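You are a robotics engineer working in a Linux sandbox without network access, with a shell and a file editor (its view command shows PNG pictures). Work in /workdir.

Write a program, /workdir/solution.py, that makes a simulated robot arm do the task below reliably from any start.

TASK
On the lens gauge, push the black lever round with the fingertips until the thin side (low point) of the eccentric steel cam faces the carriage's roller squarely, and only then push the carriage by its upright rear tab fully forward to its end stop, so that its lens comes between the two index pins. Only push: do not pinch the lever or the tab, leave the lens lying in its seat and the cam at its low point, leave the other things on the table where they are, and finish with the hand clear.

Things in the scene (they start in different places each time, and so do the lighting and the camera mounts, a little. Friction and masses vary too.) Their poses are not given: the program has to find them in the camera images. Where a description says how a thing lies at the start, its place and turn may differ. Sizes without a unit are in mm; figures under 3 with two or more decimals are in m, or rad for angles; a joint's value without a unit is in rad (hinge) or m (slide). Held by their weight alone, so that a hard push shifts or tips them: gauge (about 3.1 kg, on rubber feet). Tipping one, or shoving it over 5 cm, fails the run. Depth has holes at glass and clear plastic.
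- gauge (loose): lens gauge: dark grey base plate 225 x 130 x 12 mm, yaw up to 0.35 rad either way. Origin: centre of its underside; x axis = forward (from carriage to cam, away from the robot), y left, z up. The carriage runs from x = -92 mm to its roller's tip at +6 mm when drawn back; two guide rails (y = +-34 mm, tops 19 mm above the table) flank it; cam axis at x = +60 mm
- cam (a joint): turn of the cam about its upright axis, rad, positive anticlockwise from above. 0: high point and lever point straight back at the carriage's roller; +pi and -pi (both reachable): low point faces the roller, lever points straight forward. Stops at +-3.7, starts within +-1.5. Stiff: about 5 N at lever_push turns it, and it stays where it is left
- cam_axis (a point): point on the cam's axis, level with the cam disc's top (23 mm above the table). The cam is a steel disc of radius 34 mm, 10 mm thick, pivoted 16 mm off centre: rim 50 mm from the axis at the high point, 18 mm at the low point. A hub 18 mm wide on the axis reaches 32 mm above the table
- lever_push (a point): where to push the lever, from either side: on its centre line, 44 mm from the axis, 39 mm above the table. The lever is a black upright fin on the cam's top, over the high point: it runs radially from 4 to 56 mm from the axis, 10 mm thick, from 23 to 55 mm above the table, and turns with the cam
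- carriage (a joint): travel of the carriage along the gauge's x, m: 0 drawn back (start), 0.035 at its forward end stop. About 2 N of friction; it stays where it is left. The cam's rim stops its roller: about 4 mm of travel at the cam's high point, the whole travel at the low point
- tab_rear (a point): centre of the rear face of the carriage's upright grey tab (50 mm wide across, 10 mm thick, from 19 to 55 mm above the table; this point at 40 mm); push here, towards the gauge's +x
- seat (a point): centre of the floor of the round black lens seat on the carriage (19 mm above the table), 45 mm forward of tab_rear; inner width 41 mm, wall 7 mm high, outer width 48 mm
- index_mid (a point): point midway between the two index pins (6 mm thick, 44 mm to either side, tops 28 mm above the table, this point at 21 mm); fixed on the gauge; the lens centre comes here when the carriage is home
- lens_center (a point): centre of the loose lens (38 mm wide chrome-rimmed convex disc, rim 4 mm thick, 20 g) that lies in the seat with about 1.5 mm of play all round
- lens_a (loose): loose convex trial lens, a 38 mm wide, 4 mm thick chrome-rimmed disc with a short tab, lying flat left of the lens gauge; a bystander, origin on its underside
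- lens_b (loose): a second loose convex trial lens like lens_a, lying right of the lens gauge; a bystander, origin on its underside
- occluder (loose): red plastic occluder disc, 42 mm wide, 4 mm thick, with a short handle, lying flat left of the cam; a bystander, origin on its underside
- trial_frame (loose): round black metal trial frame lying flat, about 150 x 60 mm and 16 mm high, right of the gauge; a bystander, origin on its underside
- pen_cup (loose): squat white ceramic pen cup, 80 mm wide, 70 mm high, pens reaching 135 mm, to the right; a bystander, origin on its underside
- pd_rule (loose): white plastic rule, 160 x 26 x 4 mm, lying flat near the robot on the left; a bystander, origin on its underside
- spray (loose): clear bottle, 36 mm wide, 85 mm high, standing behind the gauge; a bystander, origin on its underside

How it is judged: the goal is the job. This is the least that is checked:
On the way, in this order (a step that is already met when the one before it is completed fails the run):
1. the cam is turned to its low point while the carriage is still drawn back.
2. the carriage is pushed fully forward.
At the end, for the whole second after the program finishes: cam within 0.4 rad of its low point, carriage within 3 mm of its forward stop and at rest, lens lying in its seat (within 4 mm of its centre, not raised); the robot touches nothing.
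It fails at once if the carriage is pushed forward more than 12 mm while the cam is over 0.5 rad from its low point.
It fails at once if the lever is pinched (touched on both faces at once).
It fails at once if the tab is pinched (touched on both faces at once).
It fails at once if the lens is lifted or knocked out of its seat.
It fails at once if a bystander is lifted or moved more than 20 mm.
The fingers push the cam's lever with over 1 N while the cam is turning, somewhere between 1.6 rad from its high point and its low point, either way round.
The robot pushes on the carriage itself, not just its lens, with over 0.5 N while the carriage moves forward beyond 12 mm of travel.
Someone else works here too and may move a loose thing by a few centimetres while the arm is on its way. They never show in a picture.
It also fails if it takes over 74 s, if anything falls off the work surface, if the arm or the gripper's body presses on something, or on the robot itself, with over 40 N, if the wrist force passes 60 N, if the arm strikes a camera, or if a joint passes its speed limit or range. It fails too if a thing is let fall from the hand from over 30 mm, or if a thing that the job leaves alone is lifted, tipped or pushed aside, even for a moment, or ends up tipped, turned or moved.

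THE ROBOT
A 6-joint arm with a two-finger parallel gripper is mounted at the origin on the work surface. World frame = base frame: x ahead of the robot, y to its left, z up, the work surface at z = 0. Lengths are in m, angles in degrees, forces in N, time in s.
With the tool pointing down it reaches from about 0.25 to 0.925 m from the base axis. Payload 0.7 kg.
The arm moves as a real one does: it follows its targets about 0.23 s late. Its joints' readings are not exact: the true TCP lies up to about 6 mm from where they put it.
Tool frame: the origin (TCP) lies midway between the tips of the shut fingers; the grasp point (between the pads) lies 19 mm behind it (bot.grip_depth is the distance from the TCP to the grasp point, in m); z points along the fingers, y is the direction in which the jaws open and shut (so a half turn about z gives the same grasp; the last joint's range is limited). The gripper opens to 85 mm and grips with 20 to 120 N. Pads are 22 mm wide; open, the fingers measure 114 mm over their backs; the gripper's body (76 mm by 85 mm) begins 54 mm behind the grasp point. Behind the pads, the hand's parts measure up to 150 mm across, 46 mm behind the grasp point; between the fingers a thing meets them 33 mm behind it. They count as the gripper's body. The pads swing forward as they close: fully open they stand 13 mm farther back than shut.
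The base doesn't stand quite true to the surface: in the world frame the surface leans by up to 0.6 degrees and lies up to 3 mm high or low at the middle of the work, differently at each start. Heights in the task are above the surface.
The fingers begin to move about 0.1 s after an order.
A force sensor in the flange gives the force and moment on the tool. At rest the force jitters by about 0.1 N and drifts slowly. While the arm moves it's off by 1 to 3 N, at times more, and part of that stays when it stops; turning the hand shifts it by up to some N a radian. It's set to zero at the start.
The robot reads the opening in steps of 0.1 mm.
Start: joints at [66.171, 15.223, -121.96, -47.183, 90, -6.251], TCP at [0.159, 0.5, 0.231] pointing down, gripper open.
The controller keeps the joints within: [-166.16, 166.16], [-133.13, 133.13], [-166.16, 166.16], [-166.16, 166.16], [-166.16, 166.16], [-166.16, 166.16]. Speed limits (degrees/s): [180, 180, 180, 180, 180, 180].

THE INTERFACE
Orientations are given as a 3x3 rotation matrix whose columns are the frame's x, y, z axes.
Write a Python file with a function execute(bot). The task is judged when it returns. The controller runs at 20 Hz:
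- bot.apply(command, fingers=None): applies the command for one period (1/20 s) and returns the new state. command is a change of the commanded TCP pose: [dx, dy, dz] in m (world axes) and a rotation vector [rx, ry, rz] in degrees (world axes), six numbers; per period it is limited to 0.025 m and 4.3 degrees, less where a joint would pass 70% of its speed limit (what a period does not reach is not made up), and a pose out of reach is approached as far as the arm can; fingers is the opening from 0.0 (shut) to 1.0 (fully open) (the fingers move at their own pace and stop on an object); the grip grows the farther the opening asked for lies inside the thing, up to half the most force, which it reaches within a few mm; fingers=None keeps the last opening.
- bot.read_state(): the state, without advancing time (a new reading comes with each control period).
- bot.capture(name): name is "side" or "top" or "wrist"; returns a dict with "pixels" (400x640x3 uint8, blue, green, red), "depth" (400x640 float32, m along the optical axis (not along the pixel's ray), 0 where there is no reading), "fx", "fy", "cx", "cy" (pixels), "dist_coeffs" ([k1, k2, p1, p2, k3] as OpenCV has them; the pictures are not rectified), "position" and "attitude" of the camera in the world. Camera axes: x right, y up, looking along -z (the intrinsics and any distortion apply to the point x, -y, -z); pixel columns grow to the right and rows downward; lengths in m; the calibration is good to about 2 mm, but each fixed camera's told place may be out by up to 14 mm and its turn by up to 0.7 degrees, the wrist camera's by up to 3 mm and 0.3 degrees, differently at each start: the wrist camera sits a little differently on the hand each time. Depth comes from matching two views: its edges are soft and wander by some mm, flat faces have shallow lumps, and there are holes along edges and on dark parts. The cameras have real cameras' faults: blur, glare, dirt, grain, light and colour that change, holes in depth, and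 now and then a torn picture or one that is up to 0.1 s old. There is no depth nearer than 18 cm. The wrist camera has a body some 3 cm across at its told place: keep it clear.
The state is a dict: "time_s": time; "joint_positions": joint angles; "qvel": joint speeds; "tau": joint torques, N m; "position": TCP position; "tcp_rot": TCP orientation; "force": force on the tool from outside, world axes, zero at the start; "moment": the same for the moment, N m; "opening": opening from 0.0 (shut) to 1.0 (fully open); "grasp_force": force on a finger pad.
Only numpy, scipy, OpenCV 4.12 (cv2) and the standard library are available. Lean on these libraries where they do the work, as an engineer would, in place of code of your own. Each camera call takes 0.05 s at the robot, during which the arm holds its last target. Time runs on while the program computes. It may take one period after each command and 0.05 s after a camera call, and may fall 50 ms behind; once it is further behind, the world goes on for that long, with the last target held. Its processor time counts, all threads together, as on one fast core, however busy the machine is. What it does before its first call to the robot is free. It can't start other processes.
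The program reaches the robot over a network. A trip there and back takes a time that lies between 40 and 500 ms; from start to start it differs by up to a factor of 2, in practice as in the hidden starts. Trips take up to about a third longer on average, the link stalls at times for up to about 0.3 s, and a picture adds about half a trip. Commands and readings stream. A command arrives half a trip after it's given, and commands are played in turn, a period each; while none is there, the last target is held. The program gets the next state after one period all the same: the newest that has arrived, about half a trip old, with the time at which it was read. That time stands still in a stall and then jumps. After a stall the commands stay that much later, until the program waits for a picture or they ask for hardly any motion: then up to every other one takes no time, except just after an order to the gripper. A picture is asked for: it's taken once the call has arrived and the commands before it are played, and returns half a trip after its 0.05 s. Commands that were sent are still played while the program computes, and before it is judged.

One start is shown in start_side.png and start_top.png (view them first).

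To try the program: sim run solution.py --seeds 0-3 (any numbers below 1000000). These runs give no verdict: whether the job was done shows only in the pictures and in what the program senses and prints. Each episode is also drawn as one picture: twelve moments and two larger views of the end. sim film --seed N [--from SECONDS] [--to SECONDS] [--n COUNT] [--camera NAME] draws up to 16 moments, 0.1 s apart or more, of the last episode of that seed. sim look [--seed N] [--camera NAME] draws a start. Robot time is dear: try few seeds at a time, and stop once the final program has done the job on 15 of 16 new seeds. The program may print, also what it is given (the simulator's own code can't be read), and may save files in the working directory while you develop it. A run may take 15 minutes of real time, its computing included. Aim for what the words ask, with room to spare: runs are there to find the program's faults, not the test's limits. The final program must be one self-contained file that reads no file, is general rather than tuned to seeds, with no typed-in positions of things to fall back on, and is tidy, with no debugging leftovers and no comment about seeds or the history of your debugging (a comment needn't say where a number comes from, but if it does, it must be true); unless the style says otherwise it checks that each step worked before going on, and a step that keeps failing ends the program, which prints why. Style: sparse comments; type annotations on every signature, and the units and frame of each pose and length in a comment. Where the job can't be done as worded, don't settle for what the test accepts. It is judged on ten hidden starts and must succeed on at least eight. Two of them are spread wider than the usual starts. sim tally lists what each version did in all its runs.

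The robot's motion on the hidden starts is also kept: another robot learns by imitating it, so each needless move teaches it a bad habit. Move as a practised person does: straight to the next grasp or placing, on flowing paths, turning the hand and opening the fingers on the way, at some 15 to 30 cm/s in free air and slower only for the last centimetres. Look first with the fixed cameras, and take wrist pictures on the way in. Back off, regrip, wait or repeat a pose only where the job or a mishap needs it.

View /workdir/start_side.png

View /workdir/start_top.png

```bash
cd /workdir; ls -la; sim --help; sim run --help; sim look --help; sim film --help; nproc; python3 -c "import cv2,scipy,matplotlib;print(cv2.__version__)"
```

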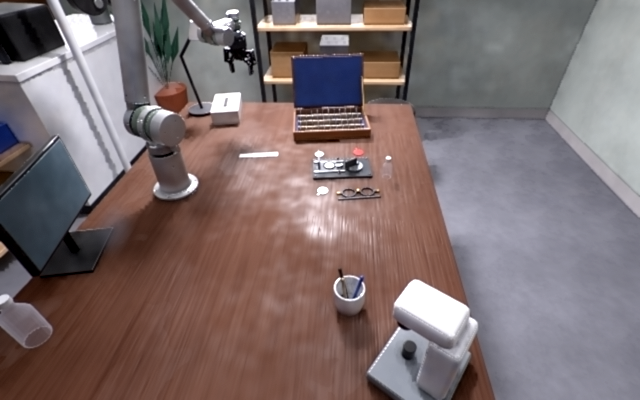

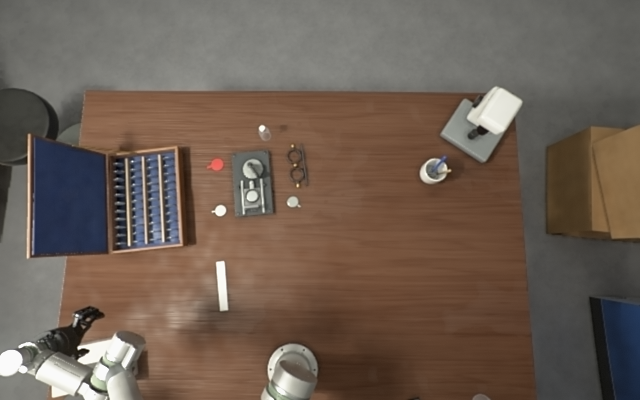

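```text
total 576
drwxr-xr-x  3 agent agent   4096 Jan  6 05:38 .
drwxr-xr-x 23 root  root    4096 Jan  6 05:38 ..
drwxr-xr-x  2 agent agent   4096 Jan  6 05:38 pics
-rw-r--r--  1 agent agent 318117 Jan  1  1970 start_side.png
-rw-r--r--  1 agent agent 254534 Jan  1  1970 start_top.png
usage: sim [-h] {run,look,film,tally} ...

positional arguments:
  {run,look,film,tally}

options:
  -h, --help            show this help message and exit
usage: sim run [-h] [--seeds SEEDS] [--film] program

positional arguments:
  program

options:
  -h, --help     show this help message and exit
  --seeds SEEDS
  --film
usage: sim look [-h] [--seed SEED] [--camera CAMERA]

options:
  -h, --help       show this help message and exit
  --seed SEED
  --camera CAMERA
usage: sim film [-h] [--seed SEED] [--from START] [--to STOP] [--n N]
                [--camera CAMERA]

options:
  -h, --help       show this help message and exit
  --seed SEED
  --from START
  --to STOP
  --n N
  --camera CAMERA
4
Traceback (most recent call last):
  File "<string>", line 1, in <module>
    import cv2,scipy,matplotlib;print(cv2.__version__)
    ^^^^^^^^^^^^^^^^^^^^^^^^^^^
ModuleNotFoundError: No module named 'matplotlib'
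```

```bash
cd /workdir; mkdir -p data; cat > probe0.py <<'E'
import pickle, numpy as np, time, os
def execute(bot):
    s=bot.read_state(); print(s, bot.grip_depth)
    d={}
    for n in ("top","side","wrist"):
        d[n]=bot.capture(n); print(n,{k:v for k,v in d[n].items() if k not in("pixels","depth")}, bot.read_state()["time_s"])
    d['s']=s
    k=len(os.listdir('/workdir/data'))
    pickle.dump(d,open(f'/workdir/data/p0_{k}.pkl','wb'))
E
sim run probe0.py --seeds 0; ls data pics; sim look --seed 1 --camera top; sim look --seed 1 --camera wrist
```

```text
seed 0: ran (1.9 s)
  peaks (forces smoothed over 0.04 s; joint_speed as a share of its limit): {'wrist_N': 0.02, 'joint_speed': 0.0}
  printed:
    {'time_s': 0.0, 'joint_positions': array([  66.1705636 ,   15.25235277, -121.98587759,  -47.16207551,
             90.00021567,   -6.25192739]), 'qvel': array([ 0.01819624, -0.01299147, -0.06277537, -0.02891923, -0.00753036,
           -0.00259872]), 'tau': array([-1.48652359e-02, -2.15640470e+01,  9.16859560e+00, -2.52930280e+00,
           -3.09604392e-03,  4.67093654e-03]), 'position': array([0.15843075, 0.50019315, 0.23079636]), 'tcp_rot': array([[ 3.01995346e-01,  9.53309246e-01, -5.40441155e-04],
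           [ 9.53308484e-01, -3.01995793e-01, -1.21432435e-03],
           [-1.32083758e-03, -1.48486837e-04, -9.99999117e-01]]), 'force': array([0., 0., 0.]), 'moment': array([-7.46959113e-05, -1.05099534e-03,  6.35758009e-04]), 'grasp_force': 0.0, 'opening': 0.9998360655737705} 0.0187
    top {'fx': 354.7666666666667, 'fy': 354.7666666666667, 'cx': 319.5, 'cy': 199.5, 'dist_coeffs': array([-0.05,  0.06,  0.  ,  0.  ,  0.  ]), 'position': array([ 0.37857393, -0.10665348,  1.19105582]), 'attitude': array([[-0.01300844,  0.98971512, -0.14245971],
           [-0.99990612, -0.01348898, -0.00240792],
           [-0.00430479,  0.14241501,  0.98979767]])} 0.1417
    side {'fx': 355.1333333333333, 'fy': 355.1333333333333, 'cx': 319.5, 'cy': 199.5, 'dist_coeffs': array([-0.05,  0.06,  0.  ,  0.  ,  0.  ]), 'position': array([ 0.62254672, -1.00148413,  0.74599232]), 'attitude': array([[ 0.99515485, -0.06145247,  0.07674909],
           [ 0.09828988,  0.60247337, -0.79206372],
           [ 0.00243498,  0.79576971,  0.60559445]])} 0.375
    wrist {'fx': 360.3333333333333, 'fy': 360.1666666666667, 'cx': 320.3333333333333, 'cy': 199.83333333333334, 'dist_coeffs': array([-0.028 ,  0.0185,  0.    ,  0.    ,  0.    ]), 'position': array([0.18731002, 0.57896436, 0.373083  ]), 'attitude': array([[ 9.53405693e-01,  2.85210147e-01,  9.83501785e-02],
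           [-3.01690338e-01,  9.00536437e-01,  3.13076774e-01],
           [ 7.24753258e-04, -3.28160477e-01,  9.44621711e-01]])} 0.5583
1 run
data:
p0_0.pkl

pics:
picture: /workdir/pics/look_1.png
picture: /workdir/pics/look_2.png
```

View /workdir/pics/look_1.png

View /workdir/pics/look_2.png

```bash
cd /workdir; ls . data pics; python3 -c "
import pickle,cv2,numpy as np
d=pickle.load(open('data/p0_0.pkl','rb'))
o=[]
for n,(x,y) in (('top',(250,180)),('side',(340,170))):
    c=d[n];im=c['pixels'][y-50:y+50,x-60:x+60];z=c['depth']
    v,u=np.mgrid[:400,:640]
    K=np.array([[c['fx'],0,c['cx']],[0,c['fy'],c['cy']],[0,0,1]])
    p=cv2.undistortPoints(np.stack([u,v],-1).reshape(-1,1,2).astype('f4'),K,c['dist_coeffs']).reshape(400,640,2)
    P=(np.dstack([p[...,0],-p[...,1],-np.ones((400,640))])*z[...,None])@c['attitude'].T+c['position']
    h=P[y-50:y+50,x-60:x+60,2];h=h-np.median(h)
    hm=cv2.applyColorMap(np.clip((h+.01)/.07*255,0,255).astype('u1'),cv2.COLORMAP_TURBO);hm[z[y-50:y+50,x-60:x+60]==0]=0
    o.append(cv2.resize(np.hstack([im,hm]),None,fx=5,fy=5,interpolation=cv2.INTER_NEAREST))
cv2.imwrite('pics/a.png',np.vstack(o))
"
```

View /workdir/pics/a.png

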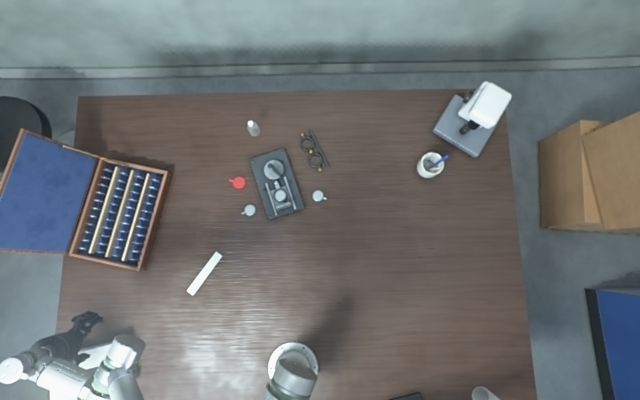

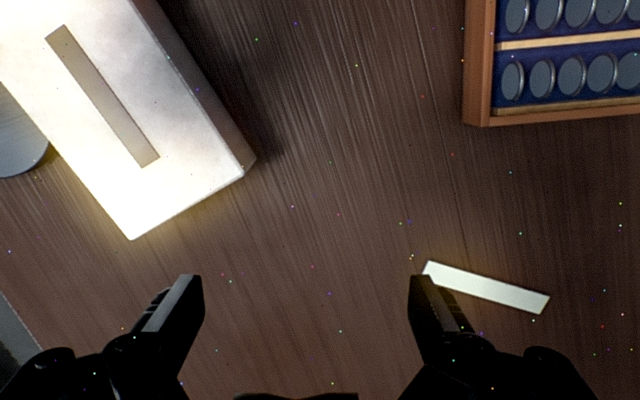

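```text
.:
data
pics
probe0.py
start_side.png
start_top.png

data:
p0_0.pkl

pics:
look_1.png
look_2.png
```

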